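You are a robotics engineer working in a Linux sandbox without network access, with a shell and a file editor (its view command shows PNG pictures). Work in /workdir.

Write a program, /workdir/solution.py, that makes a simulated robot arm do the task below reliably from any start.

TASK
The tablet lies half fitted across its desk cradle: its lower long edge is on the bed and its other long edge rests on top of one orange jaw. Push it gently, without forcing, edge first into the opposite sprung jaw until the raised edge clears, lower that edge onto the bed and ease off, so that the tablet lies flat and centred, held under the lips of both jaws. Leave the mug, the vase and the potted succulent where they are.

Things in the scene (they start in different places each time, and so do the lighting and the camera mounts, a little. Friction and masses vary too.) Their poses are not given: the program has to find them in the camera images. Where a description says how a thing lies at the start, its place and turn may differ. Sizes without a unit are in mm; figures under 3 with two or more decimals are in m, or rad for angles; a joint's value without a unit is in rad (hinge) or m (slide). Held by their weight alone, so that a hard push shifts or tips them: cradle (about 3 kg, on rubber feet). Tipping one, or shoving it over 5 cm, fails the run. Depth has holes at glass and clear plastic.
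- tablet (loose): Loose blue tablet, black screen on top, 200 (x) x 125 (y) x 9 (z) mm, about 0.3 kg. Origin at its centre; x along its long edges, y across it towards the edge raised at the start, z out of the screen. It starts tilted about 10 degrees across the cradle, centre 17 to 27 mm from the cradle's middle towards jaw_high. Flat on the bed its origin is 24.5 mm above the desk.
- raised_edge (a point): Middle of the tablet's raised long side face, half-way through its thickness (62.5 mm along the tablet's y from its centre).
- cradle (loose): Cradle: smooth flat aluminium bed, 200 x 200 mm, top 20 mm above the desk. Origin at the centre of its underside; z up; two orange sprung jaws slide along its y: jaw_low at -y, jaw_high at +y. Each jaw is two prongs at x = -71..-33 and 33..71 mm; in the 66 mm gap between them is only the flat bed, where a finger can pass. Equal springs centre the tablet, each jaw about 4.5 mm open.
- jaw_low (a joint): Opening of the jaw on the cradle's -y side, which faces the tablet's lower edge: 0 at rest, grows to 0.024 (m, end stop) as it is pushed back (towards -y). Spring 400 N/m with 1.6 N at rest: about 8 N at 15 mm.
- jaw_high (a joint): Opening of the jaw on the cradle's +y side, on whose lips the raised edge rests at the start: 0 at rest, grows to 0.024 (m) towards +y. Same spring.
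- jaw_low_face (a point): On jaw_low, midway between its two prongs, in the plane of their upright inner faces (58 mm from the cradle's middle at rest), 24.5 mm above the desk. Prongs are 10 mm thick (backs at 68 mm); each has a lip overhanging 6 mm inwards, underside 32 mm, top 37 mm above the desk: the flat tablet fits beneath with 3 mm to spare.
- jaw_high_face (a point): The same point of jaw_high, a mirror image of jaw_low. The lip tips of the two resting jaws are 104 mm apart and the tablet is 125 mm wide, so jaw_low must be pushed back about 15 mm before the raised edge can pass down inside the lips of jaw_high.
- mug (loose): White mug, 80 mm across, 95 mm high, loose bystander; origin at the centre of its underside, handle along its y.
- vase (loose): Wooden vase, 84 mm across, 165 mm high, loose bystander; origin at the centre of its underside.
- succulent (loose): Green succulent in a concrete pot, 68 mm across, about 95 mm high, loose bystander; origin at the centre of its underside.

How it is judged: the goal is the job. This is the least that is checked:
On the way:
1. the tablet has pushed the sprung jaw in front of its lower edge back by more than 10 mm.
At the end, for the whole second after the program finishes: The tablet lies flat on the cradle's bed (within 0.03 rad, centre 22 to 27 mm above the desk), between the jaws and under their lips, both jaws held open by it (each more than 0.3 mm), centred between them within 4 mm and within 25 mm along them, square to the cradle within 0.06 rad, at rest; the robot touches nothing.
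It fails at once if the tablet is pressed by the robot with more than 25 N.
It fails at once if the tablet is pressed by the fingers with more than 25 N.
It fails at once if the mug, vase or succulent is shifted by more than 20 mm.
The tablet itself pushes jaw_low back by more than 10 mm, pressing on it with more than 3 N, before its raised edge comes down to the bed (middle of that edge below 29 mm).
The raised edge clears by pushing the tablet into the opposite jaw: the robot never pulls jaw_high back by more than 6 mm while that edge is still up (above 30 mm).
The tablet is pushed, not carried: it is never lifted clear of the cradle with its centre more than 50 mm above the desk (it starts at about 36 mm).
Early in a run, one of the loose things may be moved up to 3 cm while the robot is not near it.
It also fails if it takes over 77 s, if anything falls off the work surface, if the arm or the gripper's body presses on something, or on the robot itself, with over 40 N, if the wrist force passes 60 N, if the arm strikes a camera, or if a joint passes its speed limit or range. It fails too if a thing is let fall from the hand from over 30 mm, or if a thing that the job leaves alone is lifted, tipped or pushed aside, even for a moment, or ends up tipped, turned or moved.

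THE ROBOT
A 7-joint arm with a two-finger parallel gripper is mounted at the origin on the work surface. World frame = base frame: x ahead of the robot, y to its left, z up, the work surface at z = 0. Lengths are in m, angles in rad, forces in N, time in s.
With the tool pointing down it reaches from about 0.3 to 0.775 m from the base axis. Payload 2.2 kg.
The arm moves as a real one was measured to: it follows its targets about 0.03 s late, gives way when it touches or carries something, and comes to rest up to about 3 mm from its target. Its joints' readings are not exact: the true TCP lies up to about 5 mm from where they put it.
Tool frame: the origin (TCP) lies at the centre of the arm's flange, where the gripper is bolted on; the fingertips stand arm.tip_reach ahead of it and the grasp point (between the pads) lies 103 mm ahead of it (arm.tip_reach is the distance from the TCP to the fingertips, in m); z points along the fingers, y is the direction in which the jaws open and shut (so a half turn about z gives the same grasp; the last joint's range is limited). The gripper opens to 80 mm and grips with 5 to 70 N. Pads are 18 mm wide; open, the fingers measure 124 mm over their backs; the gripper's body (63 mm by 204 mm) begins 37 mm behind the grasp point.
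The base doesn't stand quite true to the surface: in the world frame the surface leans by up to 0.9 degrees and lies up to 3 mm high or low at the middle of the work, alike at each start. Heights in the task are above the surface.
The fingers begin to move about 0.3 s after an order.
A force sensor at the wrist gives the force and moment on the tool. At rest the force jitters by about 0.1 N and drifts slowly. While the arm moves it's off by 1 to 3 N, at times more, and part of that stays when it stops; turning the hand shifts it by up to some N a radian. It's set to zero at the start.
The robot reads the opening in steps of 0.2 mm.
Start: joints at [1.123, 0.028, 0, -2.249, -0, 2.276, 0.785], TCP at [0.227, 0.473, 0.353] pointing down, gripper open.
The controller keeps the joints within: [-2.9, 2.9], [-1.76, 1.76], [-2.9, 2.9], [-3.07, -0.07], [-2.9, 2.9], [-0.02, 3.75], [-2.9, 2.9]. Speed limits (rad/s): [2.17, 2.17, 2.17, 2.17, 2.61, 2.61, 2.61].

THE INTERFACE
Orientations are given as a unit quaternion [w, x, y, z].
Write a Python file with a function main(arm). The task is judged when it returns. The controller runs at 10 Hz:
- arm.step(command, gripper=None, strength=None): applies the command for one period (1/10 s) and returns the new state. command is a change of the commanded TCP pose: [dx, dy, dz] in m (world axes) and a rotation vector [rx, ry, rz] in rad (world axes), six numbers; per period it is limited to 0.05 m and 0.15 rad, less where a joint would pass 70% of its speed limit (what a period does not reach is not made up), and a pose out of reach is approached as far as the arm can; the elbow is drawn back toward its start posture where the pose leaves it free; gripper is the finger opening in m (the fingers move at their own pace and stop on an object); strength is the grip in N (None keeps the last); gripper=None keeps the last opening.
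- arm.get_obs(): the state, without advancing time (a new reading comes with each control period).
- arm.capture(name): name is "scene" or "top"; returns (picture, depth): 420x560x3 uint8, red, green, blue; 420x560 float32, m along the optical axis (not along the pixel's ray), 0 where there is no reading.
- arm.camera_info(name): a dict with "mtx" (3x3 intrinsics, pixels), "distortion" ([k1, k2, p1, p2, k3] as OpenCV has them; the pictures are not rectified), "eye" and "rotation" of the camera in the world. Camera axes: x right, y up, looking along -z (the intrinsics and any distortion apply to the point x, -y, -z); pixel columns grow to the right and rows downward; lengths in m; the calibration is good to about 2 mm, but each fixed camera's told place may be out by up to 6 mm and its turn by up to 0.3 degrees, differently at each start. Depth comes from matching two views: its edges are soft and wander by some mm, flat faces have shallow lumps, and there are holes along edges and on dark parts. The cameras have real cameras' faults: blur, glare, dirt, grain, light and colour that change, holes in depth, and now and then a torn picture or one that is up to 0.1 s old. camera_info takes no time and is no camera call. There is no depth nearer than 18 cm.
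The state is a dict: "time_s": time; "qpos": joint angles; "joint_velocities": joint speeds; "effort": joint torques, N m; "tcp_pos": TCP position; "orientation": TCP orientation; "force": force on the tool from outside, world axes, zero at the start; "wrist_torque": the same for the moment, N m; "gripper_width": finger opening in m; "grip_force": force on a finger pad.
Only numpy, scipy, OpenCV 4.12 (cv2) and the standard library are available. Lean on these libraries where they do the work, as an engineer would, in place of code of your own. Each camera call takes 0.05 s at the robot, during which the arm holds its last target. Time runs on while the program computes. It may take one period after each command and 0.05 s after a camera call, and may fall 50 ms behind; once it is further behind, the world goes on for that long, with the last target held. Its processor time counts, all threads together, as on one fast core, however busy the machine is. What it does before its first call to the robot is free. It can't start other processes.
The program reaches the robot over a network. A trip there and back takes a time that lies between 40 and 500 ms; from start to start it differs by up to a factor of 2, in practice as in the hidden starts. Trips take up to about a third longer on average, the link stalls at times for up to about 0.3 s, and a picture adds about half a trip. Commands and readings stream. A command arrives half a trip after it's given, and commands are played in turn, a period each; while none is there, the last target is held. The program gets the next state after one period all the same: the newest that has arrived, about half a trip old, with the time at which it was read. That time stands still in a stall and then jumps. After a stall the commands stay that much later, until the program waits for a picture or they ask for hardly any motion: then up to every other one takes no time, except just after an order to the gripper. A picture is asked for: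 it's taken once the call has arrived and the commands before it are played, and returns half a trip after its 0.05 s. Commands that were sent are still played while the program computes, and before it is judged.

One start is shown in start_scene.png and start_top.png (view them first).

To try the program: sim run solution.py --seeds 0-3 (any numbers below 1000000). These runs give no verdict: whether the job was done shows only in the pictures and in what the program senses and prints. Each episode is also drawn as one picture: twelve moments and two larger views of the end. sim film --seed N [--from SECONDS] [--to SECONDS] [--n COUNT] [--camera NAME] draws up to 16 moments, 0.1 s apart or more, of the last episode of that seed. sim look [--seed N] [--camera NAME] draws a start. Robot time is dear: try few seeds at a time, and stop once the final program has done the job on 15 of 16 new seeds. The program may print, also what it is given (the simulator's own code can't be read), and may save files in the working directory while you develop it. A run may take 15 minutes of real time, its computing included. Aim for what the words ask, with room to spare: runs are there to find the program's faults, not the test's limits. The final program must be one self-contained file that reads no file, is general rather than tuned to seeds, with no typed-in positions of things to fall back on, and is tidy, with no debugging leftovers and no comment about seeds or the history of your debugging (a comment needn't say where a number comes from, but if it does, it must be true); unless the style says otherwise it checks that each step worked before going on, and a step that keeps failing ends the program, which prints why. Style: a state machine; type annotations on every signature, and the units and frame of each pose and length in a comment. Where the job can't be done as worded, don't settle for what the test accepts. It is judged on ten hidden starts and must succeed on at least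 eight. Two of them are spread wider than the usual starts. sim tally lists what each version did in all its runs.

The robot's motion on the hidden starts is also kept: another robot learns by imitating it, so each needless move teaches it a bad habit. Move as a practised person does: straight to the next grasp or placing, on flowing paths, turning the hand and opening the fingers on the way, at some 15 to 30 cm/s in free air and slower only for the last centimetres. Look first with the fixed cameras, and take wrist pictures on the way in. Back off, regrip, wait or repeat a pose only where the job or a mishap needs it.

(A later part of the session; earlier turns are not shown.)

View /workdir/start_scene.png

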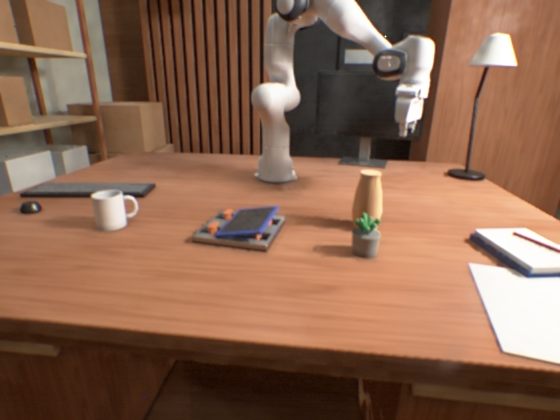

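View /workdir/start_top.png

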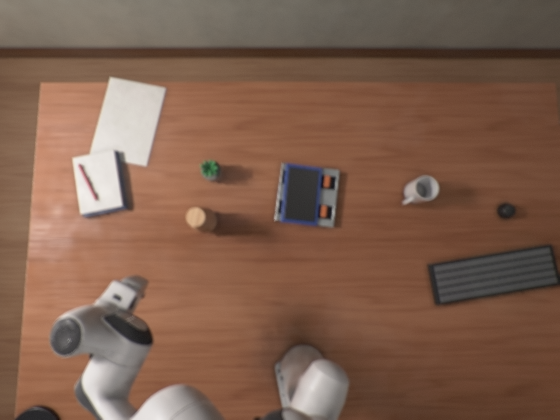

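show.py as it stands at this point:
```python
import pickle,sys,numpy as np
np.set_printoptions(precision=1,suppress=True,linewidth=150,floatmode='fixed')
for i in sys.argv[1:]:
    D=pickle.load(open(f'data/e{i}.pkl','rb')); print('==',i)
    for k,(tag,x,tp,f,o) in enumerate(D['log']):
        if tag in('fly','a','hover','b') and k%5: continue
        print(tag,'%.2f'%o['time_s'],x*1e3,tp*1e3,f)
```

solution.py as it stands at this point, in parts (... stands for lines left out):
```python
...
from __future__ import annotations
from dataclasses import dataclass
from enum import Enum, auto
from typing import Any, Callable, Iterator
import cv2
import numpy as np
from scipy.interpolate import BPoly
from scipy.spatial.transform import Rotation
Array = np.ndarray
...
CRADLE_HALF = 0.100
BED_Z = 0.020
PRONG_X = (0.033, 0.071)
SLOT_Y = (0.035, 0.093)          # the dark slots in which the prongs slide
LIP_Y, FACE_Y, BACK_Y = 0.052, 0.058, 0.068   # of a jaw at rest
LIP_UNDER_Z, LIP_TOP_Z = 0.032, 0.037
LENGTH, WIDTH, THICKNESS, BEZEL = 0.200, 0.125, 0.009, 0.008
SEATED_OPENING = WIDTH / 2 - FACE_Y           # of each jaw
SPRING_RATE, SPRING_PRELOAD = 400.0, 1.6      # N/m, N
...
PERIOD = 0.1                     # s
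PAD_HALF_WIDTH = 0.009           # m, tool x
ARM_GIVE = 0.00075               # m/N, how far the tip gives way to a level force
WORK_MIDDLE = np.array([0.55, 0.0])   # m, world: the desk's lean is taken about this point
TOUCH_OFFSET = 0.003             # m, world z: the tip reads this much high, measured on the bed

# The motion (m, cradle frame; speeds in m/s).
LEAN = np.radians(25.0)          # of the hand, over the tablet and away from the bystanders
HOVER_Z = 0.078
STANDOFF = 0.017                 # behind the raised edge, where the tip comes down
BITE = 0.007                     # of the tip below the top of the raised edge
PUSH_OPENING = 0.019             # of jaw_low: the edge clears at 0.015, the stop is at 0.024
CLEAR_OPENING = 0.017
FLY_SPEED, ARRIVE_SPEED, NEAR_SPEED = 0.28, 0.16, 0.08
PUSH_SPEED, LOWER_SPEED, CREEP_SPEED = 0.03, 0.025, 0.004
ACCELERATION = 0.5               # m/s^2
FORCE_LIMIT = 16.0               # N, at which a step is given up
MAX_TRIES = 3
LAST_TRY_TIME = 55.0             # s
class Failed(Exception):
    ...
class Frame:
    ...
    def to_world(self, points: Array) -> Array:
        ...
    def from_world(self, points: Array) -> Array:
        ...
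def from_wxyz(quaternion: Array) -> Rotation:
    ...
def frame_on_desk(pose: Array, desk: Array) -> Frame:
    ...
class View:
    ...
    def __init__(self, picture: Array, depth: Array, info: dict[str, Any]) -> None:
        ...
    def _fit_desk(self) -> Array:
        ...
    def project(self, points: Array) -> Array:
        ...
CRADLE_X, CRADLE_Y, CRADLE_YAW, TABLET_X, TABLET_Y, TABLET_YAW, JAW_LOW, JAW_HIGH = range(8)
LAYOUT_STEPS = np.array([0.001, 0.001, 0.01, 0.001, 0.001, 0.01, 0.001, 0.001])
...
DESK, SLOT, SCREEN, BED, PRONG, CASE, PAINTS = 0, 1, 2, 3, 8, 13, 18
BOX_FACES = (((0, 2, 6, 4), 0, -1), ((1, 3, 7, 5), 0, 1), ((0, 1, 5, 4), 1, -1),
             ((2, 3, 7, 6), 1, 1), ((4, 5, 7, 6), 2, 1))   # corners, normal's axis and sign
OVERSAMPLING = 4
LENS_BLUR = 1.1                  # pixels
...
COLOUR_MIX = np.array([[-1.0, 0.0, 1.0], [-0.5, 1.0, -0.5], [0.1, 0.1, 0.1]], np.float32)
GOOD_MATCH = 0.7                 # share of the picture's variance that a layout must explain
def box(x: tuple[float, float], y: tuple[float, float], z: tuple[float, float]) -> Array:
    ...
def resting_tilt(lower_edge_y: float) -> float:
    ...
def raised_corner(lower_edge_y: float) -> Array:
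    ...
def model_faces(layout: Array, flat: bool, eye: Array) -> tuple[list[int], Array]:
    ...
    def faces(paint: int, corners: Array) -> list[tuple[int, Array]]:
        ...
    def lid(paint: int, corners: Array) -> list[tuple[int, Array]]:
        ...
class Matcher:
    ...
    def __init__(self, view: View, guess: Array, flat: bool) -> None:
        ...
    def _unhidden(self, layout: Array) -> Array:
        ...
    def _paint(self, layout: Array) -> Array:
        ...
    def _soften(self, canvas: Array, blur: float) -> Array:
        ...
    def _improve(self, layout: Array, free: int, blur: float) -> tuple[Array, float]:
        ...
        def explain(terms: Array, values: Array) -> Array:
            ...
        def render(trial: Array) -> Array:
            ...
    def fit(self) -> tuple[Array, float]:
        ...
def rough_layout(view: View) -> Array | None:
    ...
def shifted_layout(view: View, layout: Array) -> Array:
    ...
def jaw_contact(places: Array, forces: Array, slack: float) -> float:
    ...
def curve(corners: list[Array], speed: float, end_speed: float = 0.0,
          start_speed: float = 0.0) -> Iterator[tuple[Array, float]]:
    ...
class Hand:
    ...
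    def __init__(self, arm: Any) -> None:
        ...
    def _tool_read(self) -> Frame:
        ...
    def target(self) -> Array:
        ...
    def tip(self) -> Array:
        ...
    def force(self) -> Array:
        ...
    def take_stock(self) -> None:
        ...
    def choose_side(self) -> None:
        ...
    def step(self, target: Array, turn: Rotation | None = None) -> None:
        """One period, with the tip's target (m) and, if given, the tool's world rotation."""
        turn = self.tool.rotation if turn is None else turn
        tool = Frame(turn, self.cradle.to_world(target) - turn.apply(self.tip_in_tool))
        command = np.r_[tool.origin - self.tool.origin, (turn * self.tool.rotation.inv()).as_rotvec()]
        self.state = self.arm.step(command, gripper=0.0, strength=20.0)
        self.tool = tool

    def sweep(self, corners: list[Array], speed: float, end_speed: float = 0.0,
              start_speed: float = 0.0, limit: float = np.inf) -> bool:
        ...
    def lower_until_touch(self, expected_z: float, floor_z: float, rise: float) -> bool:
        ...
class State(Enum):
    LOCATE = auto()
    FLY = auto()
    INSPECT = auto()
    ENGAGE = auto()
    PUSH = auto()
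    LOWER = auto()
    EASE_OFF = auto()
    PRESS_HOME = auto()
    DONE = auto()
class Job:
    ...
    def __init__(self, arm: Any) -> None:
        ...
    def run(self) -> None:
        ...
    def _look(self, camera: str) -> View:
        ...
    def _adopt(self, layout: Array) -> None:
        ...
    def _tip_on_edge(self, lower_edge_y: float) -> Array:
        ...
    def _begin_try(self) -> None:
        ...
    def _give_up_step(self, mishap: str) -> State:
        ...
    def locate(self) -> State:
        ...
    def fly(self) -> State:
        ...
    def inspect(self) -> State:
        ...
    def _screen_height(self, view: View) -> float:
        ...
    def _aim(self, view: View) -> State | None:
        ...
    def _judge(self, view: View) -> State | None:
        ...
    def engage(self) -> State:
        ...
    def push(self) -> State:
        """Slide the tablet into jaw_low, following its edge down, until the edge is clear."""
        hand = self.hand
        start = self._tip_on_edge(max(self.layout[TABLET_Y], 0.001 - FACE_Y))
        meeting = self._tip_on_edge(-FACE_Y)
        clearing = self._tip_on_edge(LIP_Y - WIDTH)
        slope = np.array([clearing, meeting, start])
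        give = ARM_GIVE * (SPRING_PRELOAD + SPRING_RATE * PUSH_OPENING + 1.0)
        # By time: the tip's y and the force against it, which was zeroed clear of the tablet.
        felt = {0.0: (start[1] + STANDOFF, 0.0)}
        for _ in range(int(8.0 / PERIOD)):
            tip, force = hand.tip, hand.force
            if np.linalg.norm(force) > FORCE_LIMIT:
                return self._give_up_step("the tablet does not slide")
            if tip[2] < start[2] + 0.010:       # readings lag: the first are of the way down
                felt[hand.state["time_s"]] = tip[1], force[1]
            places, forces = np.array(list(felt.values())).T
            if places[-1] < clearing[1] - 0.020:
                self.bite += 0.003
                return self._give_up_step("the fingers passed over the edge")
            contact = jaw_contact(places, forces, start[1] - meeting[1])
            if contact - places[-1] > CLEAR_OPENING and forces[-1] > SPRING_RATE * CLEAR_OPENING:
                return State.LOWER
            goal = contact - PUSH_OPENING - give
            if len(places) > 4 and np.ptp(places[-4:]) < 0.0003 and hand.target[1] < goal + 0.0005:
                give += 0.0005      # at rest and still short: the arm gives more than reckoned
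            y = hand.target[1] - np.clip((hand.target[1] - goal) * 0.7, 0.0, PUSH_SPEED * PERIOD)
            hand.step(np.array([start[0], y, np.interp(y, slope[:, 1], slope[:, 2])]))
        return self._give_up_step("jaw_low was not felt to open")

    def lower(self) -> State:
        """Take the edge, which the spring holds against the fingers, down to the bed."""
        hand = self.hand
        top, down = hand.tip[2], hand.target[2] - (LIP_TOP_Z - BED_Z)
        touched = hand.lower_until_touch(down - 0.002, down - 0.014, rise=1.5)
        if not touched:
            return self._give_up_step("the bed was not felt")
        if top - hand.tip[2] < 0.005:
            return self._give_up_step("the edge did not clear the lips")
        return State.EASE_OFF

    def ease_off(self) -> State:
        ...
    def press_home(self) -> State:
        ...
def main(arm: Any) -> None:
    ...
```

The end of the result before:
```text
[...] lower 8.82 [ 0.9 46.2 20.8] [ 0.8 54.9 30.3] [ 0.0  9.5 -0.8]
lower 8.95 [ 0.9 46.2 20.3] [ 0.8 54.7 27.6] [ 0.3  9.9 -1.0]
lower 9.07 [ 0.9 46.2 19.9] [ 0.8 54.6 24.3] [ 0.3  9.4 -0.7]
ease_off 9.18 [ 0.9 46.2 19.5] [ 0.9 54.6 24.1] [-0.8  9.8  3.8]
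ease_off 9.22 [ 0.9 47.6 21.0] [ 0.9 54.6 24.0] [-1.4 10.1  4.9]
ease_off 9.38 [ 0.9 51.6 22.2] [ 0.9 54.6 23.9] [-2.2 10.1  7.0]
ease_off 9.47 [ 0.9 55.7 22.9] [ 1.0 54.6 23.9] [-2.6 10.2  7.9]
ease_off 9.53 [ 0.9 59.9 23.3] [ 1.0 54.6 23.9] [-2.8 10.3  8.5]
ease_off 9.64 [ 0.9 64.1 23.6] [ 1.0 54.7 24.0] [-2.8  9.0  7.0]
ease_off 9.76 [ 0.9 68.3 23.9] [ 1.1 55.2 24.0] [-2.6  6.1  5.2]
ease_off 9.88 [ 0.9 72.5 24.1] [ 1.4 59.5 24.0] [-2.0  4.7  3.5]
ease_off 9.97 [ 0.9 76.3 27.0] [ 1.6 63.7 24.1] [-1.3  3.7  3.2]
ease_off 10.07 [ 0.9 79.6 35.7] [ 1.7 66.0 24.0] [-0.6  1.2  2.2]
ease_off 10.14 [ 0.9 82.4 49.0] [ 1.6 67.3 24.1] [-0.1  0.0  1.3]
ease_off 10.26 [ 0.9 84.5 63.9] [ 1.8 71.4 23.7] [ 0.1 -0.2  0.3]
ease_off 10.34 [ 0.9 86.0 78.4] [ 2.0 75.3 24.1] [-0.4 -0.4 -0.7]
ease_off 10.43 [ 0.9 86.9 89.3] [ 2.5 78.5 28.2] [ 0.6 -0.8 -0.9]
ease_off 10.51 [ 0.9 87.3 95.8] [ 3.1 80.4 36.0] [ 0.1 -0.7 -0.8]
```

```bash
cd /workdir; python3 - <<'E'
s=open('solution.py').read()
def rep(a,b):
    global s
    assert a in s,a
    s=s.replace(a,b)
rep("BITE = 0.007 ","BITE = 0.008 ")
rep('''        slope = np.array([clearing, meeting, start])
''','''        clearing[2] += 0.001        # the loaded edge sticks to the fingers: keep it light on the lips
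        slope = np.array([clearing, meeting, start])
''')
rep("# the loaded edge sticks to the fingers: keep it light on the lips","# the loaded edge clings to the fingers: spare the lips")
rep("down - 0.002, down","down - 0.001, down")
rep('''        command = np.r_[tool.origin - self.tool.origin, (turn * self.tool.rotation.inv()).as_rotvec()]
''','''        command = np.r_[tool.origin - self.tool.origin,
                        (turn * self.tool.rotation.inv()).as_rotvec()]
''')
open('solution.py','w').write(s)
E
sim run solution.py --seeds 200-207 | grep -v drawn; sed -n '/^class Hand/,$p' solution.py
```

```text
seed 200: ran (12.94 s, 0.47 s of it while the program computed)
  peaks (forces smoothed over 0.04 s; joint_speed as a share of its limit): {'wrist_N': 10.43, 'joint_speed': 0.41}
  printed:
    The tablet is seated, seen -6.6 mm along the jaws, -2.4 mm across them and 0.003 rad off square.
seed 201: ran (12.47 s, 0.42 s of it while the program computed)
  peaks (forces smoothed over 0.04 s; joint_speed as a share of its limit): {'wrist_N': 10.33, 'joint_speed': 0.47}
  printed:
    The tablet is seated, seen -10.1 mm along the jaws, -1.2 mm across them and 0.012 rad off square.
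seed 202: ran (12.18 s, 0.38 s of it while the program computed)
  peaks (forces smoothed over 0.04 s; joint_speed as a share of its limit): {'wrist_N': 11.72, 'joint_speed': 0.48}
  printed:
    The tablet is seated, seen -13.0 mm along the jaws, -0.4 mm across them and -0.003 rad off square.
seed 203: ran (13.36 s, 0.44 s of it while the program computed)
  peaks (forces smoothed over 0.04 s; joint_speed as a share of its limit): {'wrist_N': 10.41, 'joint_speed': 0.42}
  printed:
    The tablet is seated, seen -13.6 mm along the jaws, -3.7 mm across them and -0.001 rad off square.
seed 204: ran (13.4 s, 0.39 s of it while the program computed)
  peaks (forces smoothed over 0.04 s; joint_speed as a share of its limit): {'wrist_N': 10.85, 'joint_speed': 0.42}
  printed:
    The tablet is seated, seen -12.3 mm along the jaws, -3.9 mm across them and 0.002 rad off square.
seed 205: ran (12.84 s, 0.46 s of it while the program computed)
  peaks (forces smoothed over 0.04 s; joint_speed as a share of its limit): {'wrist_N': 10.54, 'joint_speed': 0.46}
  printed:
    The tablet is seated, seen -5.5 mm along the jaws, -2.1 mm across them and -0.005 rad off square.
seed 206: ran (12.57 s, 0.41 s of it while the program computed)
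  peaks (forces smoothed over 0.04 s; joint_speed as a share of its limit): {'wrist_N': 10.6, 'joint_speed': 0.43}
  printed:
    The tablet is seated, seen -2.7 mm along the jaws, -3.6 mm across them and 0.004 rad off square.
seed 207: ran (12.49 s, 0.34 s of it while the program computed)
  peaks (forces smoothed over 0.04 s; joint_speed as a share of its limit): {'wrist_N': 11.3, 'joint_speed': 0.47}
  printed:
    The tablet is seated, seen -1.3 mm along the jaws, -1.8 mm across them and -0.003 rad off square.
8 run
class Hand:
    """Commands and reads the tip in the frame `cradle` (m, N)."""

    def __init__(self, arm: Any) -> None:
        self.arm = arm
        self.state = arm.get_obs()
        self.cradle = Frame(Rotation.identity(), np.zeros(3))
        self.tool = self._tool_read()                       # the commanded tool frame
        self.tip_in_tool = np.array([-PAD_HALF_WIDTH, 0.0, arm.tip_reach])
        self.tare = np.zeros(3)                             # N, world

    def _tool_read(self) -> Frame:
        return Frame(from_wxyz(self.state["orientation"]), np.array(self.state["tcp_pos"]))

    @property
    def target(self) -> Array:
        return self.cradle.from_world(self.tool.to_world(self.tip_in_tool))

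    @property
    def tip(self) -> Array:
        return self.cradle.from_world(self._tool_read().to_world(self.tip_in_tool))

    @property
    def force(self) -> Array:
        return self.cradle.rotation.apply(self.state["force"] - self.tare, inverse=True)

    def take_stock(self) -> None:
        """At rest in free air: zero the force, and start afresh if the arm fell short."""
        self.state = self.arm.get_obs()
        for _ in range(8):
            arrived = np.linalg.norm(self.tip - self.target) < 0.0015
            if arrived or np.abs(self.state["joint_velocities"]).max() < 0.03:
                break
            self.step(self.target)
        if not arrived:
            self.tool = self._tool_read()
        self.tare = np.array(self.state["force"])

    def choose_side(self) -> None:
        """Push with whichever side of the fingers needs the lesser turn of the hand."""
        tool_x = (self.cradle.rotation.inv() * self.tool.rotation).apply([1.0, 0.0, 0.0])
        self.tip_in_tool[0] = -np.copysign(PAD_HALF_WIDTH, tool_x[1])

    def step(self, target: Array, turn: Rotation | None = None) -> None:
        """One period, with the tip's target (m) and, if given, the tool's world rotation."""
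        turn = self.tool.rotation if turn is None else turn
        tool = Frame(turn, self.cradle.to_world(target) - turn.apply(self.tip_in_tool))
        command = np.r_[tool.origin - self.tool.origin,
                        (turn * self.tool.rotation.inv()).as_rotvec()]
        self.state = self.arm.step(command, gripper=0.0, strength=20.0)
        self.tool = tool

    def sweep(self, corners: list[Array], speed: float, end_speed: float = 0.0,
              start_speed: float = 0.0, limit: float = np.inf) -> bool:
        """Follow a curve from the present target while turning the hand to its working lean.

        Stops and returns False if the force passes limit (N).
        """
        side = -np.sign(self.tip_in_tool[0])
        fingers_down = Rotation.from_matrix([[0, side, 0], [side, 0, 0], [0, 0, -1]])
        start = self.tool.rotation
        turn = (self.cradle.rotation * Rotation.from_euler("x", LEAN) * fingers_down
                * start.inv()).as_rotvec()
        for point, share in curve([self.target, *corners], speed, end_speed, start_speed):
            self.step(point, Rotation.from_rotvec(turn * min(1.0, share / 0.85)) * start)
            if np.linalg.norm(self.force) > limit:
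                return False
        return True

    def lower_until_touch(self, expected_z: float, floor_z: float, rise: float) -> bool:
        """Lower the tip, creeping below expected_z (m), until it meets `rise` (N) more force.

        Well above expected_z the arm moves faster and reads less truly, so it takes more
        force there. Returns False if the target gets to floor_z (m) first.
        """
        before = self.force[2]
        while self.target[2] > floor_z:
            speed = np.clip((self.target[2] - expected_z) * 5.0, CREEP_SPEED, LOWER_SPEED)
            self.step(self.target - [0.0, 0.0, speed * PERIOD])
            early = self.tip[2] > expected_z + 0.005
            if self.force[2] - before > rise + 3.5 * early:
                return True
        return False


# ----------------------------------------------------------------------------- the job

class State(Enum):
    LOCATE = auto()
    FLY = auto()
    INSPECT = auto()
    ENGAGE = auto()
    PUSH = auto()
    LOWER = auto()
    EASE_OFF = auto()
    PRESS_HOME = auto()
    DONE = auto()


class Job:
    """The state machine. Each state's method does one step and returns the next state."""

    def __init__(self, arm: Any) -> None:
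        self.arm = arm
        self.hand = Hand(arm)
        self.layout = np.zeros(len(LAYOUT_STEPS))
        self.lean = np.zeros(2)          # the desk's dz/dx and dz/dy, world
        self.bite = BITE                 # m
        self.tries = 0
        self.mishap = "the tablet is not seated"

    def run(self) -> None:
        steps: dict[State, Callable[[], State]] = {
            State.LOCATE: self.locate, State.FLY: self.fly, State.INSPECT: self.inspect,
            State.ENGAGE: self.engage, State.PUSH: self.push, State.LOWER: self.lower,
            State.EASE_OFF: self.ease_off, State.PRESS_HOME: self.press_home}
        state = State.LOCATE
        while state is not State.DONE:
            state = steps[state]()

    def _look(self, camera: str) -> View:
        return View(*self.arm.capture(camera), self.arm.camera_info(camera))

    def _adopt(self, layout: Array) -> None:
        """Work to this layout. A camera's own height is too unsure to give the desk's."""
        self.layout = layout
        self.hand.cradle = frame_on_desk(layout, np.array([*self.lean, TOUCH_OFFSET]))

    def _tip_on_edge(self, lower_edge_y: float) -> Array:
        """Where the tip (m, cradle) is when it holds the raised edge of the resting tablet."""
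        y, z = raised_corner(lower_edge_y)
        x = np.clip(self.layout[TABLET_X] / 2, -0.005, 0.005)
        return np.array([x, y + self.bite * np.tan(LEAN), z - self.bite])

    def _begin_try(self) -> None:
        self.tries += 1
        if self.tries > MAX_TRIES or self.hand.state["time_s"] > LAST_TRY_TIME:
            raise Failed(f"{self.mishap}, after {self.tries - 1} tries")

    def _give_up_step(self, mishap: str) -> State:
        print(f"Backing off: {mishap}.")
        self.mishap = mishap
        return State.EASE_OFF

    def locate(self) -> State:
        """Find the cradle and the tablet from above."""
        for _ in range(MAX_TRIES + 1):
            view = self._look("top")
            guess = rough_layout(view)
            if guess is not None:
                layout, match = Matcher(view, guess, flat=False).fit()
                if match > GOOD_MATCH:
                    self.lean = view.desk[:2]
                    self._adopt(layout)
                    return State.FLY
        raise Failed("the top camera shows no cradle with a tilted tablet")

    def fly(self) -> State:
        """Cross above the bystanders and come down to just over the raised edge."""
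        self.hand.choose_side()
        hover = self._tip_on_edge(self.layout[TABLET_Y]) + [0.0, STANDOFF / 2, 0.0]
        hover[2] = HOVER_Z
        above = np.array([hover[0], hover[1] - 0.02, self.hand.target[2]])
        if not self.hand.sweep([above, above, hover], FLY_SPEED, limit=1.5 * FORCE_LIMIT):
            raise Failed("the hand met something on its way to the cradle")
        return State.INSPECT

    def inspect(self) -> State:
        """See from the front how the cradle and the tablet lie now, and choose what to do."""
        for _ in range(MAX_TRIES):
            view = self._look("scene")
            self.hand.take_stock()
            top = self._screen_height(view) if self.tries else np.inf
            if top > LIP_TOP_Z + 0.003:
                verdict = self._aim(view)
            elif top > LIP_UNDER_Z + 0.002:
                verdict = State.PRESS_HOME
            else:
                verdict = self._judge(view)
            if verdict is not None:
                return verdict
        raise Failed("the scene camera does not show the cradle and the tablet as expected")

    def _screen_height(self, view: View) -> float:
        """Cradle z (m) of the tablet's top just inside jaw_high; inf if it is not seen."""
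        points = frame_on_desk(self.layout, view.desk).from_world(view.points[view.valid])
        strip = np.all(np.abs(points - [0.0, 0.030, 0.035]) < [0.070, 0.015, 0.025], axis=1)
        return float(np.median(points[strip, 2])) if strip.any() else np.inf

    def _aim(self, view: View) -> State | None:
        """Update the layout of the tilted tablet; None if the picture will not do."""
        guesses = [shifted_layout(view, self.layout)]
        if self.tries:
            guesses.append(np.r_[self.layout[:TABLET_Y], -FACE_Y, 0.0, 0.0, 0.0])
        layout, match = max((Matcher(view, guess, flat=False).fit() for guess in guesses),
                            key=lambda fit: fit[1])
        if match < GOOD_MATCH:
            return None
        if not self.tries and np.linalg.norm((layout - self.layout)[:2]) < 0.015:
            layout = (layout + self.layout) / 2     # unmoved: both cameras count
        self._adopt(layout)
        return State.ENGAGE

    def _judge(self, view: View) -> State | None:
        """Done if the jaws have shut on the tablet; None if the picture will not do.

        An edge that is caught on the tips of the lips holds the jaws wider apart.
        """
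        guess = np.r_[self.layout[:TABLET_Y], -WIDTH / 2, 0.0, SEATED_OPENING, SEATED_OPENING]
        layout, match = Matcher(view, guess, flat=True).fit()
        if match < GOOD_MATCH:
            return None
        if layout[JAW_LOW] + layout[JAW_HIGH] > 2 * SEATED_OPENING + (FACE_Y - LIP_Y) * 2 / 3:
            return State.PRESS_HOME
        along, across = 1000 * layout[TABLET_X], 1000 * (layout[TABLET_Y] + WIDTH / 2)
        print(f"The tablet is seated, seen {along:.1f} mm along the jaws, {across:.1f} mm across "
              f"them and {layout[TABLET_YAW]:.3f} rad off square.")
        return State.DONE

    def engage(self) -> State:
        """Swing down behind the raised edge and on towards it."""
        self._begin_try()
        edge = self._tip_on_edge(self.layout[TABLET_Y])
        behind = edge + [0.0, STANDOFF, 0.0]
        over = np.array([behind[0], behind[1], HOVER_Z - 0.005])
        corners = [over, over, behind, behind, edge + [0.0, STANDOFF * 0.7, 0.0]]
        if not self.hand.sweep(corners, NEAR_SPEED, end_speed=PUSH_SPEED, limit=6.0):
            return self._give_up_step("the fingers met something on their way down")
        return State.PUSH

    def push(self) -> State:
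        """Slide the tablet into jaw_low, following its edge down, until the edge is clear."""
        hand = self.hand
        start = self._tip_on_edge(max(self.layout[TABLET_Y], 0.001 - FACE_Y))
        meeting = self._tip_on_edge(-FACE_Y)
        clearing = self._tip_on_edge(LIP_Y - WIDTH)
        clearing[2] += 0.001        # the loaded edge clings to the fingers: spare the lips
        slope = np.array([clearing, meeting, start])
        give = ARM_GIVE * (SPRING_PRELOAD + SPRING_RATE * PUSH_OPENING + 1.0)
        # By time: the tip's y and the force against it, which was zeroed clear of the tablet.
        felt = {0.0: (start[1] + STANDOFF, 0.0)}
        for _ in range(int(8.0 / PERIOD)):
            tip, force = hand.tip, hand.force
            if np.linalg.norm(force) > FORCE_LIMIT:
                return self._give_up_step("the tablet does not slide")
            if tip[2] < start[2] + 0.010:       # readings lag: the first are of the way down
                felt[hand.state["time_s"]] = tip[1], force[1]
            places, forces = np.array(list(felt.values())).T
            if places[-1] < clearing[1] - 0.020:
                self.bite += 0.003
                return self._give_up_step("the fingers passed over the edge")
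            contact = jaw_contact(places, forces, start[1] - meeting[1])
            if contact - places[-1] > CLEAR_OPENING and forces[-1] > SPRING_RATE * CLEAR_OPENING:
                return State.LOWER
            goal = contact - PUSH_OPENING - give
            if len(places) > 4 and np.ptp(places[-4:]) < 0.0003 and hand.target[1] < goal + 0.0005:
                give += 0.0005      # at rest and still short: the arm gives more than reckoned
            y = hand.target[1] - np.clip((hand.target[1] - goal) * 0.7, 0.0, PUSH_SPEED * PERIOD)
            hand.step(np.array([start[0], y, np.interp(y, slope[:, 1], slope[:, 2])]))
        return self._give_up_step("jaw_low was not felt to open")

    def lower(self) -> State:
        """Take the edge, which the spring holds against the fingers, down to the bed."""
        hand = self.hand
        top, down = hand.tip[2], hand.target[2] - (LIP_TOP_Z - BED_Z)
        touched = hand.lower_until_touch(down - 0.001, down - 0.014, rise=1.5)
        if not touched:
            return self._give_up_step("the bed was not felt")
        if top - hand.tip[2] < 0.005:
            return self._give_up_step("the edge did not clear the lips")
        return State.EASE_OFF

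    def ease_off(self) -> State:
        """Let the spring slide the tablet back, then lift away in the same movement."""
        hand = self.hand
        load = max(0.0, hand.force[1])
        travel = ARM_GIVE * load + min(load / SPRING_RATE, PUSH_OPENING)
        free = hand.target + [0.0, travel, 0.0]
        free[2] = max(free[2], hand.tip[2])
        if load > SPRING_PRELOAD:
            level = np.array([free[0], hand.target[1], free[2] - 0.001])
            hand.sweep([level, free], 1.5 * PUSH_SPEED, end_speed=1.5 * PUSH_SPEED)
        free = hand.target + [0.0, 0.010, 0.0]
        hand.sweep([free, np.array([free[0], free[1] + 0.005, HOVER_Z + 0.02])],
                   ARRIVE_SPEED, start_speed=PUSH_SPEED)
        return State.INSPECT

    def press_home(self) -> State:
        """Press an edge that hangs on the tips of the lips down onto the bed."""
        self.mishap = "the edge is caught on the tips of the lips"
        self._begin_try()
        print(f"Pressing the tablet home: {self.mishap}.")
        hand = self.hand
        spot = np.array([0.0, LIP_Y - 0.010, LIP_TOP_Z + 0.012])
        lifted = np.array([spot[0], spot[1], HOVER_Z])
        hand.sweep([lifted, spot], NEAR_SPEED, end_speed=LOWER_SPEED, limit=6.0)
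        hand.lower_until_touch(BED_Z + THICKNESS, BED_Z - 0.005, rise=5.0)
        hand.sweep([lifted + [0.0, 0.02, 0.02]], ARRIVE_SPEED)
        return State.INSPECT


def main(arm: Any) -> None:
    try:
        Job(arm).run()
    except Failed as reason:
        print(f"Stopped: {reason}.")
```

```bash
cd /workdir; (cat solution.py wrap.py; echo "TOUCH=True
def INJECT(j): pass") > dev.py; (sim run dev.py --seeds 203-204; sim run dev.py --seeds 206) > o1; grep 'seed.*ran\|TOP\|locate\|seated\|lower\|screen' o1| cut -c1-170;  python3 show.py $(grep -o 'r[0-9]*_[0-9]*$' o1) | grep '^==\|^ease\|^push' | awk '/^==/{print;next} /^push/{if($0~/ [2-9]\.[0-9] +-?[0-9.]+\]$/)print;next} {print}' | cut -c1-80
```

```text
seed 203: ran (17.51 s, 0.97 s of it while the program computed)
    locate     t=0.0 cmd [-428.3  463.1  233.4] tip [-428.3  463.1  233.4] F [0.0 0.0 0.0] maxF 0.0 [ 532.7  -83.0 -236.9   -2.5  -34.5   -3.1    0.0    0.0]
    lower      t=9.5 cmd [-5.0 43.4 18.3] tip [-5.0 51.3 21.9] F [-0.1  9.8  1.1] maxF 10.6 
      screen 28.1
    The tablet is seated, seen -12.8 mm along the jaws, -4.2 mm across them and 0.008 rad off square.
    TOP [ 532.6  -82.9 -239.7   -3.7  -62.4    2.5    5.1    4.0] cradle shift [-0.2  0.1 -0.0] jaw_low moved 5.0
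seed 204: ran (17.19 s, 0.86 s of it while the program computed)
    locate     t=0.0 cmd [-404.3  284.0  237.9] tip [-404.3  284.0  237.9] F [0.0 0.0 0.0] maxF 0.0 [ 548.2   91.5 -247.4   -6.7  -40.3   -8.1    0.0    0.0]
    lower      t=9.6 cmd [-5.0 47.1 15.9] tip [-4.9 54.5 21.3] F [0.8 9.0 2.9] maxF 11.2 
      screen 30.4
    The tablet is seated, seen -12.3 mm along the jaws, -3.4 mm across them and -0.010 rad off square.
    TOP [ 548.7   90.2 -249.6   -8.8  -63.2    3.7    4.3    5.7] cradle shift [ 0.8 -1.1  0.0] jaw_low moved 5.4
seed 206: ran (16.61 s, 0.73 s of it while the program computed)
    locate     t=0.0 cmd [-424.8  405.6  235.6] tip [-424.8  405.6  235.6] F [0.0 0.0 0.0] maxF 0.0 [ 579.8   -1.6 -159.6    6.4  -40.6   19.5    0.0    0.0]
    lower      t=9.1 cmd [ 1.8 44.6 17.1] tip [ 2.0 52.4 21.3] F [ 0.1 10.1  2.0] maxF 11.4 
      screen 28.2
    The tablet is seated, seen -2.6 mm along the jaws, -4.2 mm across them and 0.003 rad off square.
    TOP [ 579.1   -1.1 -159.1    3.7  -63.4   -2.7    6.0    3.8] cradle shift [-0.7  0.3  0.0] jaw_low moved 5.7
== r5469_920
push 7.21 [-5.0 53.2 38.8] [-5.0 68.6 40.7] [-0.1  3.0 -0.3]
push 7.31 [-5.0 50.2 38.8] [-5.1 66.5 40.4] [ 0.2  4.0 -1.3]
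push 7.41 [-5.0 47.2 38.8] [-5.1 63.8 40.1] [-0.2  5.0 -1.2]
push 7.51 [-5.0 44.5 38.8] [-5.0 61.4 40.0] [-0.1  5.4 -0.9]
push 7.62 [-5.0 43.7 38.8] [-5.0 58.9 39.9] [ 0.4  7.0 -0.7]
push 7.72 [-5.0 43.4 38.8] [-5.0 56.8 39.9] [-0.1  7.9 -0.3]
push 7.83 [-5.0 43.4 38.8] [-5.0 54.1 39.9] [-0.3  8.5 -0.4]
ease_off 9.53 [-5.0 43.4 18.3] [-5.0 51.3 21.9] [-0.1  9.8  1.1]
ease_off 9.63 [-5.0 45.0 19.5] [-5.0 51.3 21.9] [-0.4  9.5  2.2]
ease_off 9.72 [-5.0 49.0 20.4] [-5.0 51.3 21.9] [-0.6  9.5  2.9]
ease_off 9.83 [-5.0 53.1 20.9] [-5.0 51.3 21.9] [-0.7  9.3  3.7]
ease_off 9.93 [-5.0 57.3 21.3] [-5.0 51.4 21.8] [-1.2  9.3  4.5]
ease_off 10.03 [-5.0 61.4 21.6] [-5.0 51.5 21.9] [-0.6  7.1  2.0]
ease_off 10.12 [-5.0 65.6 21.8] [-5.0 53.2 22.0] [ 0.2  6.1 -0.4]
ease_off 10.22 [-5.0 69.7 21.9] [-5.0 57.5 22.1] [ 0.7  5.2 -1.3]
ease_off 10.29 [-5.0 73.5 25.0] [-5.0 59.8 22.1] [ 0.1  4.5 -1.2]
ease_off 10.43 [-5.0 76.9 34.0] [-5.0 63.1 22.2] [-0.2  1.3 -0.5]
ease_off 10.51 [-5.0 79.7 47.8] [-5.0 64.7 22.4] [-0.4  0.2 -0.6]
ease_off 10.62 [-5.0 81.7 62.8] [-4.8 68.8 23.1] [-0.2 -0.9 -0.5]
ease_off 10.72 [-5.0 83.2 77.7] [-4.8 73.3 23.9] [-0.3  0.5 -0.4]
ease_off 10.83 [-5.0 84.1 89.0] [-3.3 77.1 29.8] [ 0.5 -0.1 -1.9]
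ease_off 10.93 [-5.0 84.6 95.7] [-2.5 79.9 42.7] [-0.5 -0.0  0.1]
== r5470_926
push 6.70 [-5.0 55.7 39.0] [-4.6 72.1 40.3] [ 0.6  3.5 -0.1]
push 6.77 [-5.0 52.7 38.8] [-4.6 70.7 40.0] [0.5 4.2 0.6]
push 6.88 [-5.0 49.7 38.8] [-4.6 67.7 39.7] [ 0.7  4.9 -1.5]
push 6.96 [-5.0 48.0 38.8] [-4.6 65.7 39.4] [ 0.5  5.2 -1.3]
push 7.05 [-5.0 47.5 38.8] [-4.6 63.7 39.3] [ 1.1  6.1 -0.4]
push 7.19 [-5.0 47.2 38.8] [-4.6 60.5 39.4] [ 0.6  7.9 -0.0]
push 7.30 [-5.0 47.1 38.8] [-4.5 57.9 39.4] [ 0.9  8.3 -0.4]
ease_off 9.59 [-5.0 47.1 15.9] [-4.9 54.5 21.3] [0.8 9.0 2.9]
ease_off 9.68 [-5.0 48.2 17.6] [-4.8 54.5 21.3] [0.3 8.9 3.6]
ease_off 9.78 [-5.0 52.1 19.1] [-4.8 54.5 21.2] [0.2 8.7 4.7]
ease_off 9.88 [-5.0 56.2 19.9] [-4.8 54.5 21.2] [-0.2  8.5  5.6]
ease_off 9.99 [-5.0 60.3 20.5] [-4.8 54.5 21.2] [-0.5  8.3  6.6]
ease_off 10.09 [-5.0 64.5 20.8] [-4.8 54.5 21.2] [-0.5  7.8  5.8]
ease_off 10.19 [-5.0 68.7 21.1] [-4.8 54.7 21.3] [0.6 6.6 2.7]
ease_off 10.29 [-5.0 72.8 21.3] [-5.0 56.8 21.6] [ 2.9  7.3 -1.1]
ease_off 10.32 [-5.0 76.7 24.4] [-5.0 57.8 21.6] [ 2.2  7.1 -1.2]
ease_off 10.32 [-5.0 80.0 33.5] [-5.0 57.8 21.6] [ 2.2  7.1 -1.2]
ease_off 10.59 [-5.0 82.8 47.4] [-5.3 66.9 22.1] [0.7 1.4 0.1]
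ease_off 10.69 [-5.0 84.8 62.5] [-5.4 68.5 22.3] [0.9 0.8 0.2]
ease_off 10.79 [-5.0 86.3 77.5] [-5.5 70.3 22.2] [ 0.7 -1.0 -0.5]
ease_off 10.89 [-5.0 87.2 88.9] [-5.3 74.5 23.2] [-0.3 -1.0 -0.5]
ease_off 10.99 [-5.0 87.7 95.7] [-4.2 79.5 27.6] [-0.2 -0.1 -1.8]
== r5776_20
push 6.41 [ 1.8 58.9 39.2] [ 2.4 70.5 40.4] [ 0.4  3.2 -0.5]
push 6.52 [ 1.8 55.9 39.0] [ 2.3 68.9 40.2] [ 0.9  4.3 -1.2]
push 6.61 [ 1.8 52.9 38.8] [ 2.3 66.7 39.9] [ 1.0  4.5 -1.2]
push 6.69 [ 1.8 49.9 38.8] [ 2.4 64.6 39.8] [ 0.9  5.4 -0.9]
push 6.80 [ 1.8 46.9 38.8] [ 2.4 62.1 39.7] [ 1.1  6.7 -0.9]
push 6.91 [ 1.8 45.2 38.8] [ 2.5 59.7 39.5] [ 0.9  7.7 -0.4]
push 7.01 [ 1.8 44.7 38.8] [ 2.5 57.4 39.4] [ 1.5  8.9 -0.4]
push 7.09 [ 1.8 44.6 38.8] [ 2.6 55.5 39.3] [ 1.0  9.5 -0.5]
ease_off 9.11 [ 1.8 44.6 17.1] [ 2.0 52.4 21.3] [ 0.1 10.1  2.0]
ease_off 9.19 [ 1.8 46.1 18.5] [ 2.0 52.4 21.2] [-0.3 10.1  2.7]
ease_off 9.32 [ 1.8 50.2 19.6] [ 2.0 52.4 21.2] [-0.8 10.0  3.8]
ease_off 9.40 [ 1.8 54.4 20.1] [ 2.0 52.4 21.2] [-0.9  9.8  4.6]
ease_off 9.47 [ 1.8 58.6 20.5] [ 2.0 52.4 21.2] [-0.9  9.2  3.9]
ease_off 9.60 [ 1.8 62.8 20.9] [ 2.0 53.2 21.4] [0.6 7.1 0.7]
ease_off 9.71 [ 1.8 67.0 21.1] [ 1.8 57.2 21.5] [ 2.5  7.0 -1.8]
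ease_off 9.81 [ 1.8 71.2 21.3] [ 1.6 61.1 21.5] [ 1.9  6.5 -1.8]
ease_off 9.91 [ 1.8 75.0 24.4] [ 1.4 64.0 21.7] [ 0.3  3.6 -1.1]
ease_off 10.00 [ 1.8 78.4 33.5] [ 1.3 65.4 21.8] [ 0.9  1.6 -0.7]
ease_off 10.11 [ 1.8 81.2 47.3] [ 1.2 68.7 22.2] [-0.4  0.2  0.0]
ease_off 10.20 [ 1.8 83.2 62.5] [ 1.2 73.0 22.8] [-0.4  0.7 -0.4]
ease_off 10.30 [ 1.8 84.7 77.5] [ 2.3 77.4 26.0] [-0.7  1.2 -2.3]
ease_off 10.41 [ 1.8 85.6 88.9] [ 4.2 80.9 38.2] [-0.1  1.5 -1.0]
ease_off 10.51 [ 1.8 86.1 95.7] [ 4.3 83.4 55.8] [ 0.7  1.0 -1.2]
```

```bash
cd /workdir; sim run solution.py --seeds 208-215 | grep -v 'drawn\|printed'; sim tally; python3 - <<'E'
import cv2,glob,numpy as np,re
ims=[]
for s in range(200,216):
    fs=sorted(glob.glob(f'pics/film_*_{s}.png'),key=lambda f:int(f.split('_')[1]))
    f=fs[0]; im=cv2.imread(f)[675:,600:][150:330,170:450]; im=cv2.resize(im,None,fx=1.7,fy=1.7,interpolation=cv2.INTER_CUBIC); cv2.putText(im,str(s),(5,20),0,.7,(0,255,255),2); ims.append(im)
cv2.imwrite('z.png',np.vstack([np.hstack(ims[i*4:i*4+4]) for i in range(4)]))
E
```

View /workdir/z.png

```text
seed 208: ran (12.62 s, 0.38 s of it while the program computed)
  peaks (forces smoothed over 0.04 s; joint_speed as a share of its limit): {'wrist_N': 10.3, 'joint_speed': 0.42}
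    The tablet is seated, seen -4.7 mm along the jaws, -1.0 mm across them and -0.001 rad off square.
seed 209: ran (14.45 s, 0.48 s of it while the program computed)
  peaks (forces smoothed over 0.04 s; joint_speed as a share of its limit): {'wrist_N': 10.92, 'joint_speed': 0.38}
    The tablet is seated, seen -12.3 mm along the jaws, -5.2 mm across them and 0.011 rad off square.
seed 210: ran (11.82 s, 0.41 s of it while the program computed)
  peaks (forces smoothed over 0.04 s; joint_speed as a share of its limit): {'wrist_N': 10.63, 'joint_speed': 0.51}
    The tablet is seated, seen -18.7 mm along the jaws, -1.1 mm across them and 0.007 rad off square.
seed 211: ran (13.19 s, 0.33 s of it while the program computed)
  peaks (forces smoothed over 0.04 s; joint_speed as a share of its limit): {'wrist_N': 12.39, 'joint_speed': 0.56}
    The tablet is seated, seen -11.4 mm along the jaws, 2.8 mm across them and 0.006 rad off square.
seed 212: ran (11.76 s, 0.42 s of it while the program computed)
  peaks (forces smoothed over 0.04 s; joint_speed as a share of its limit): {'wrist_N': 11.24, 'joint_speed': 0.45}
    The tablet is seated, seen -13.7 mm along the jaws, 1.2 mm across them and -0.001 rad off square.
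seed 213: ran (13.52 s, 0.49 s of it while the program computed)
  peaks (forces smoothed over 0.04 s; joint_speed as a share of its limit): {'wrist_N': 10.36, 'joint_speed': 0.41}
    The tablet is seated, seen -9.3 mm along the jaws, -0.8 mm across them and 0.006 rad off square.
seed 214: ran (11.93 s, 0.45 s of it while the program computed)
  peaks (forces smoothed over 0.04 s; joint_speed as a share of its limit): {'wrist_N': 11.75, 'joint_speed': 0.48}
    The tablet is seated, seen -10.8 mm along the jaws, 0.3 mm across them and 0.005 rad off square.
seed 215: ran (12.09 s, 0.38 s of it while the program computed)
  peaks (forces smoothed over 0.04 s; joint_speed as a share of its limit): {'wrist_N': 10.68, 'joint_speed': 0.48}
    The tablet is seated, seen -7.6 mm along the jaws, 0.9 mm across them and 0.006 rad off square.
8 run
version 1, grab.py: 2 runs, on seeds 0-1; peak wrist force 0 N, highest fall 0 mm, largest shift of a thing to be left alone 0 mm
version 2, e1.py: 2 runs, on seeds 0-1; peak wrist force 19 N, highest fall 0 mm, largest shift of a thing to be left alone 0 mm
version 3, dev.py: 6 runs, on seeds 2-7; peak wrist force 12 N, highest fall 0 mm, largest shift of a thing to be left alone 0 mm
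version 4, dev.py: 5 runs, on seeds 4,9-12; peak wrist force 11 N, highest fall 0 mm, largest shift of a thing to be left alone 0 mm
version 5, dev.py: 1 runs, on seeds 13; peak wrist force 16 N, highest fall 0 mm, largest shift of a thing to be left alone 0 mm
version 6, dev.py: 1 runs, on seeds 14; peak wrist force 5 N, highest fall 0 mm, largest shift of a thing to be left alone 0 mm
version 7, dev.py: 1 runs, on seeds 12; peak wrist force 11 N, highest fall 0 mm, largest shift of a thing to be left alone 0 mm
version 8, dev.py: 1 runs, on seeds 14; peak wrist force 12 N, highest fall 0 mm, largest shift of a thing to be left alone 0 mm
version 9, solution.py: 8 runs, on seeds 100-107; peak wrist force 16 N, highest fall 0 mm, largest shift of a thing to be left alone 0 mm
version 10, dev.py: 2 runs, on seeds 103,106; peak wrist force 16 N, highest fall 0 mm, largest shift of a thing to be left alone 0 mm
version 11, solution.py as it stands: 16 runs, on seeds 200-215; peak wrist force 12 N, highest fall 0 mm, largest shift of a thing to be left alone 0 mm
version 12, dev.py: 3 runs, on seeds 203-204,206; peak wrist force 11 N, highest fall 0 mm, largest shift of a thing to be left alone 0 mm
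```

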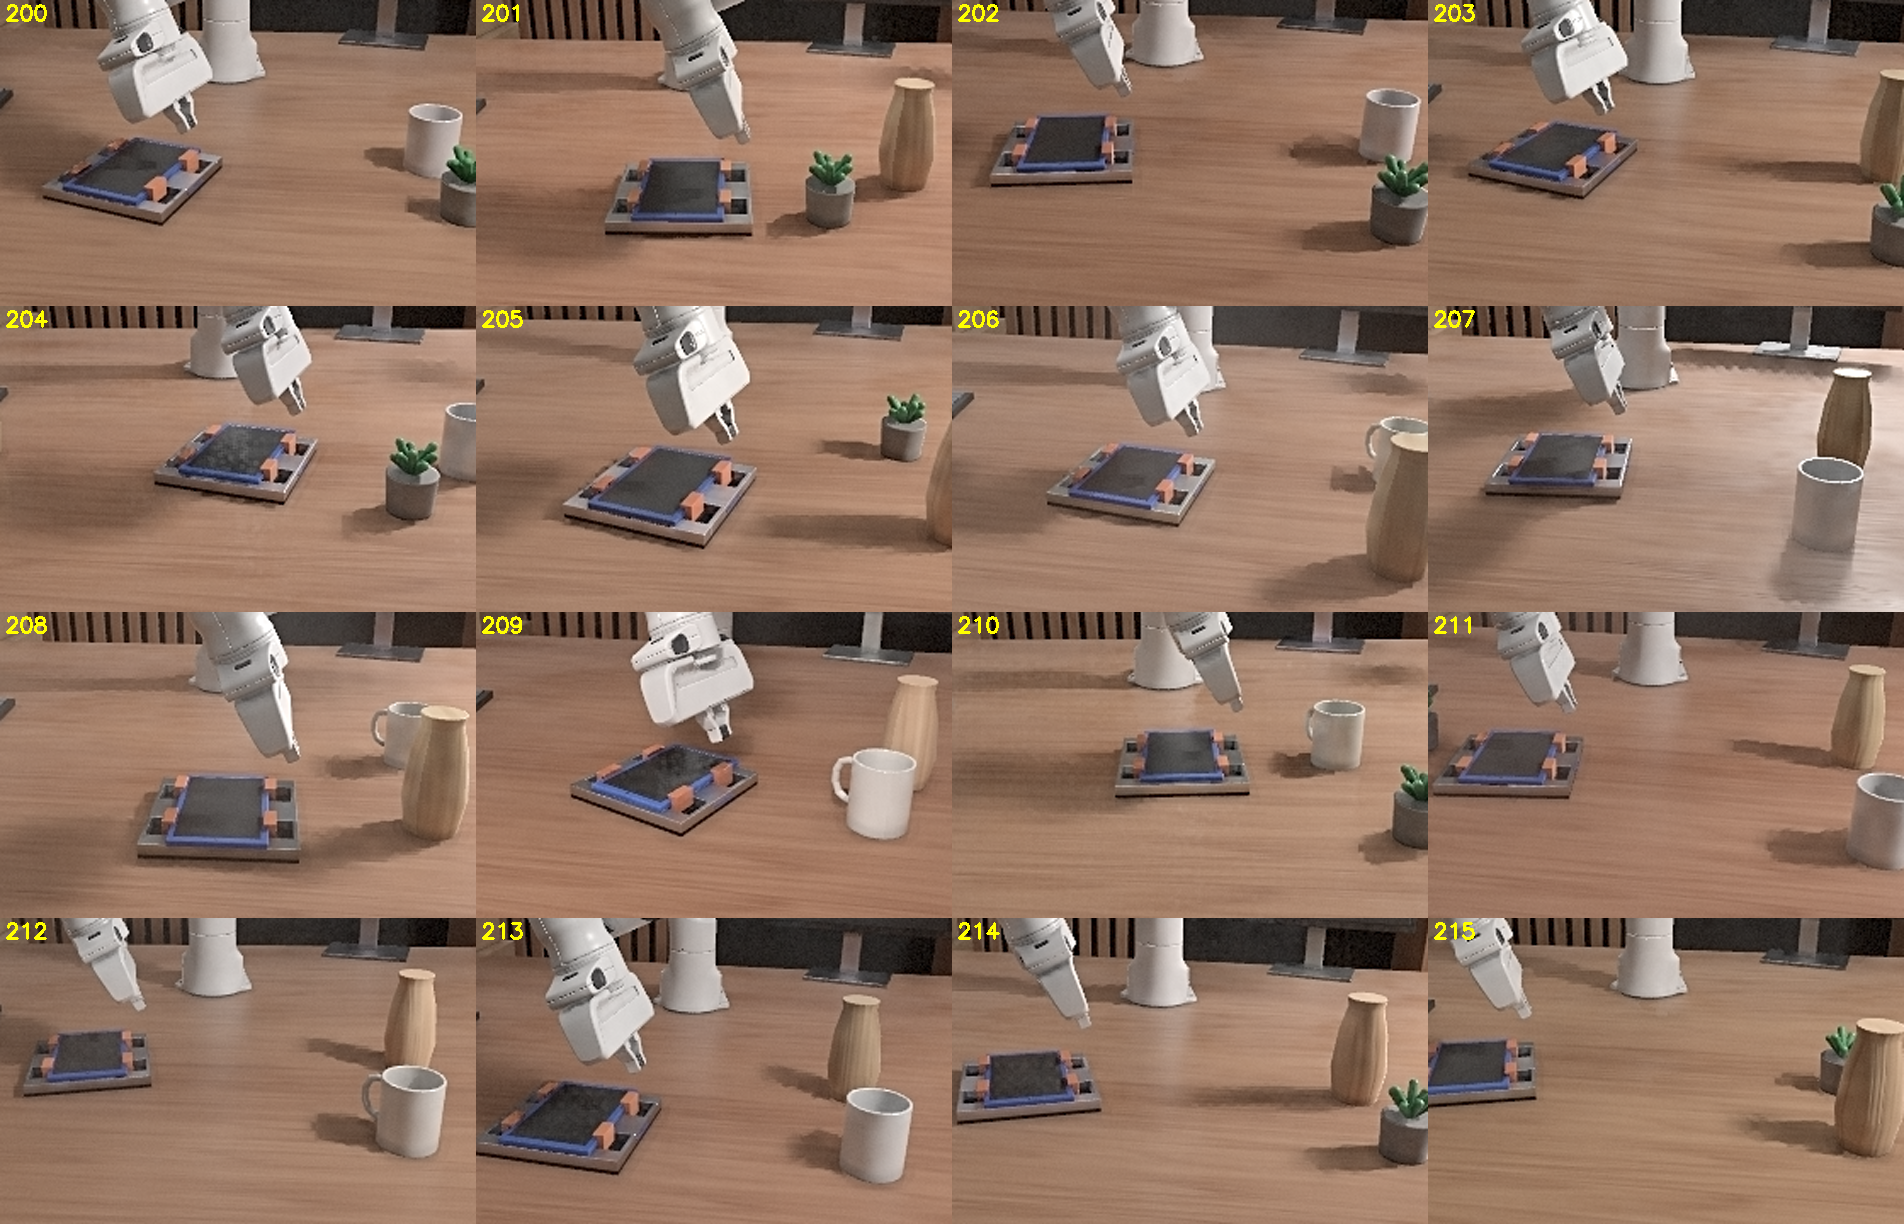

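```bash
cd /workdir; sim run dev.py --seeds 209-210 | grep 'seed.*ran\|TOP\|locate\|seated' | cut -c1-170; mkdir -p scratch; mv grab.py per0.py per1.py lib.py e1*.py v2.py t?.py k*.py show.py wrap.py dev.py o1 o2 p m.png z.png data scratch/; ls; sim tally | grep 'as it stands'
```

```text
seed 209: ran (18.32 s, 0.9 s of it while the program computed)
    locate     t=0.0 cmd [-530.0  240.4  238.1] tip [-530.0  240.4  238.1] F [0.0 0.0 0.0] maxF 0.0 [ 602.5   22.2 -440.3   -5.7  -36.5   10.0    0.0    0.0]
    The tablet is seated, seen -13.0 mm along the jaws, -6.9 mm across them and 0.009 rad off square.
    TOP [ 603.2   22.1 -442.7  -10.9  -63.7    1.5    5.5    4.2] cradle shift [ 0.8  0.2 -0.0] jaw_low moved 5.4
seed 210: ran (14.78 s, 0.7 s of it while the program computed)
    locate     t=0.0 cmd [-242.5  420.4  238.1] tip [-242.5  420.4  238.1] F [0.0 0.0 0.0] maxF 0.0 [512.7  74.4 110.6  -7.0 -37.3  -4.4   0.0   0.0]
    The tablet is seated, seen -18.6 mm along the jaws, -1.0 mm across them and 0.006 rad off square.
    TOP [513.4  74.4 103.0  -8.6 -63.5   1.2   5.8   3.4] cradle shift [ 0.8 -0.1 -0.0] jaw_low moved 5.9
pics
scratch
solution.py
start_scene.png
start_top.png
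version 11, solution.py as it stands: 16 runs, on seeds 200-215; peak wrist force 12 N, highest fall 0 mm, largest shift of a thing to be left alone 0 mm
```

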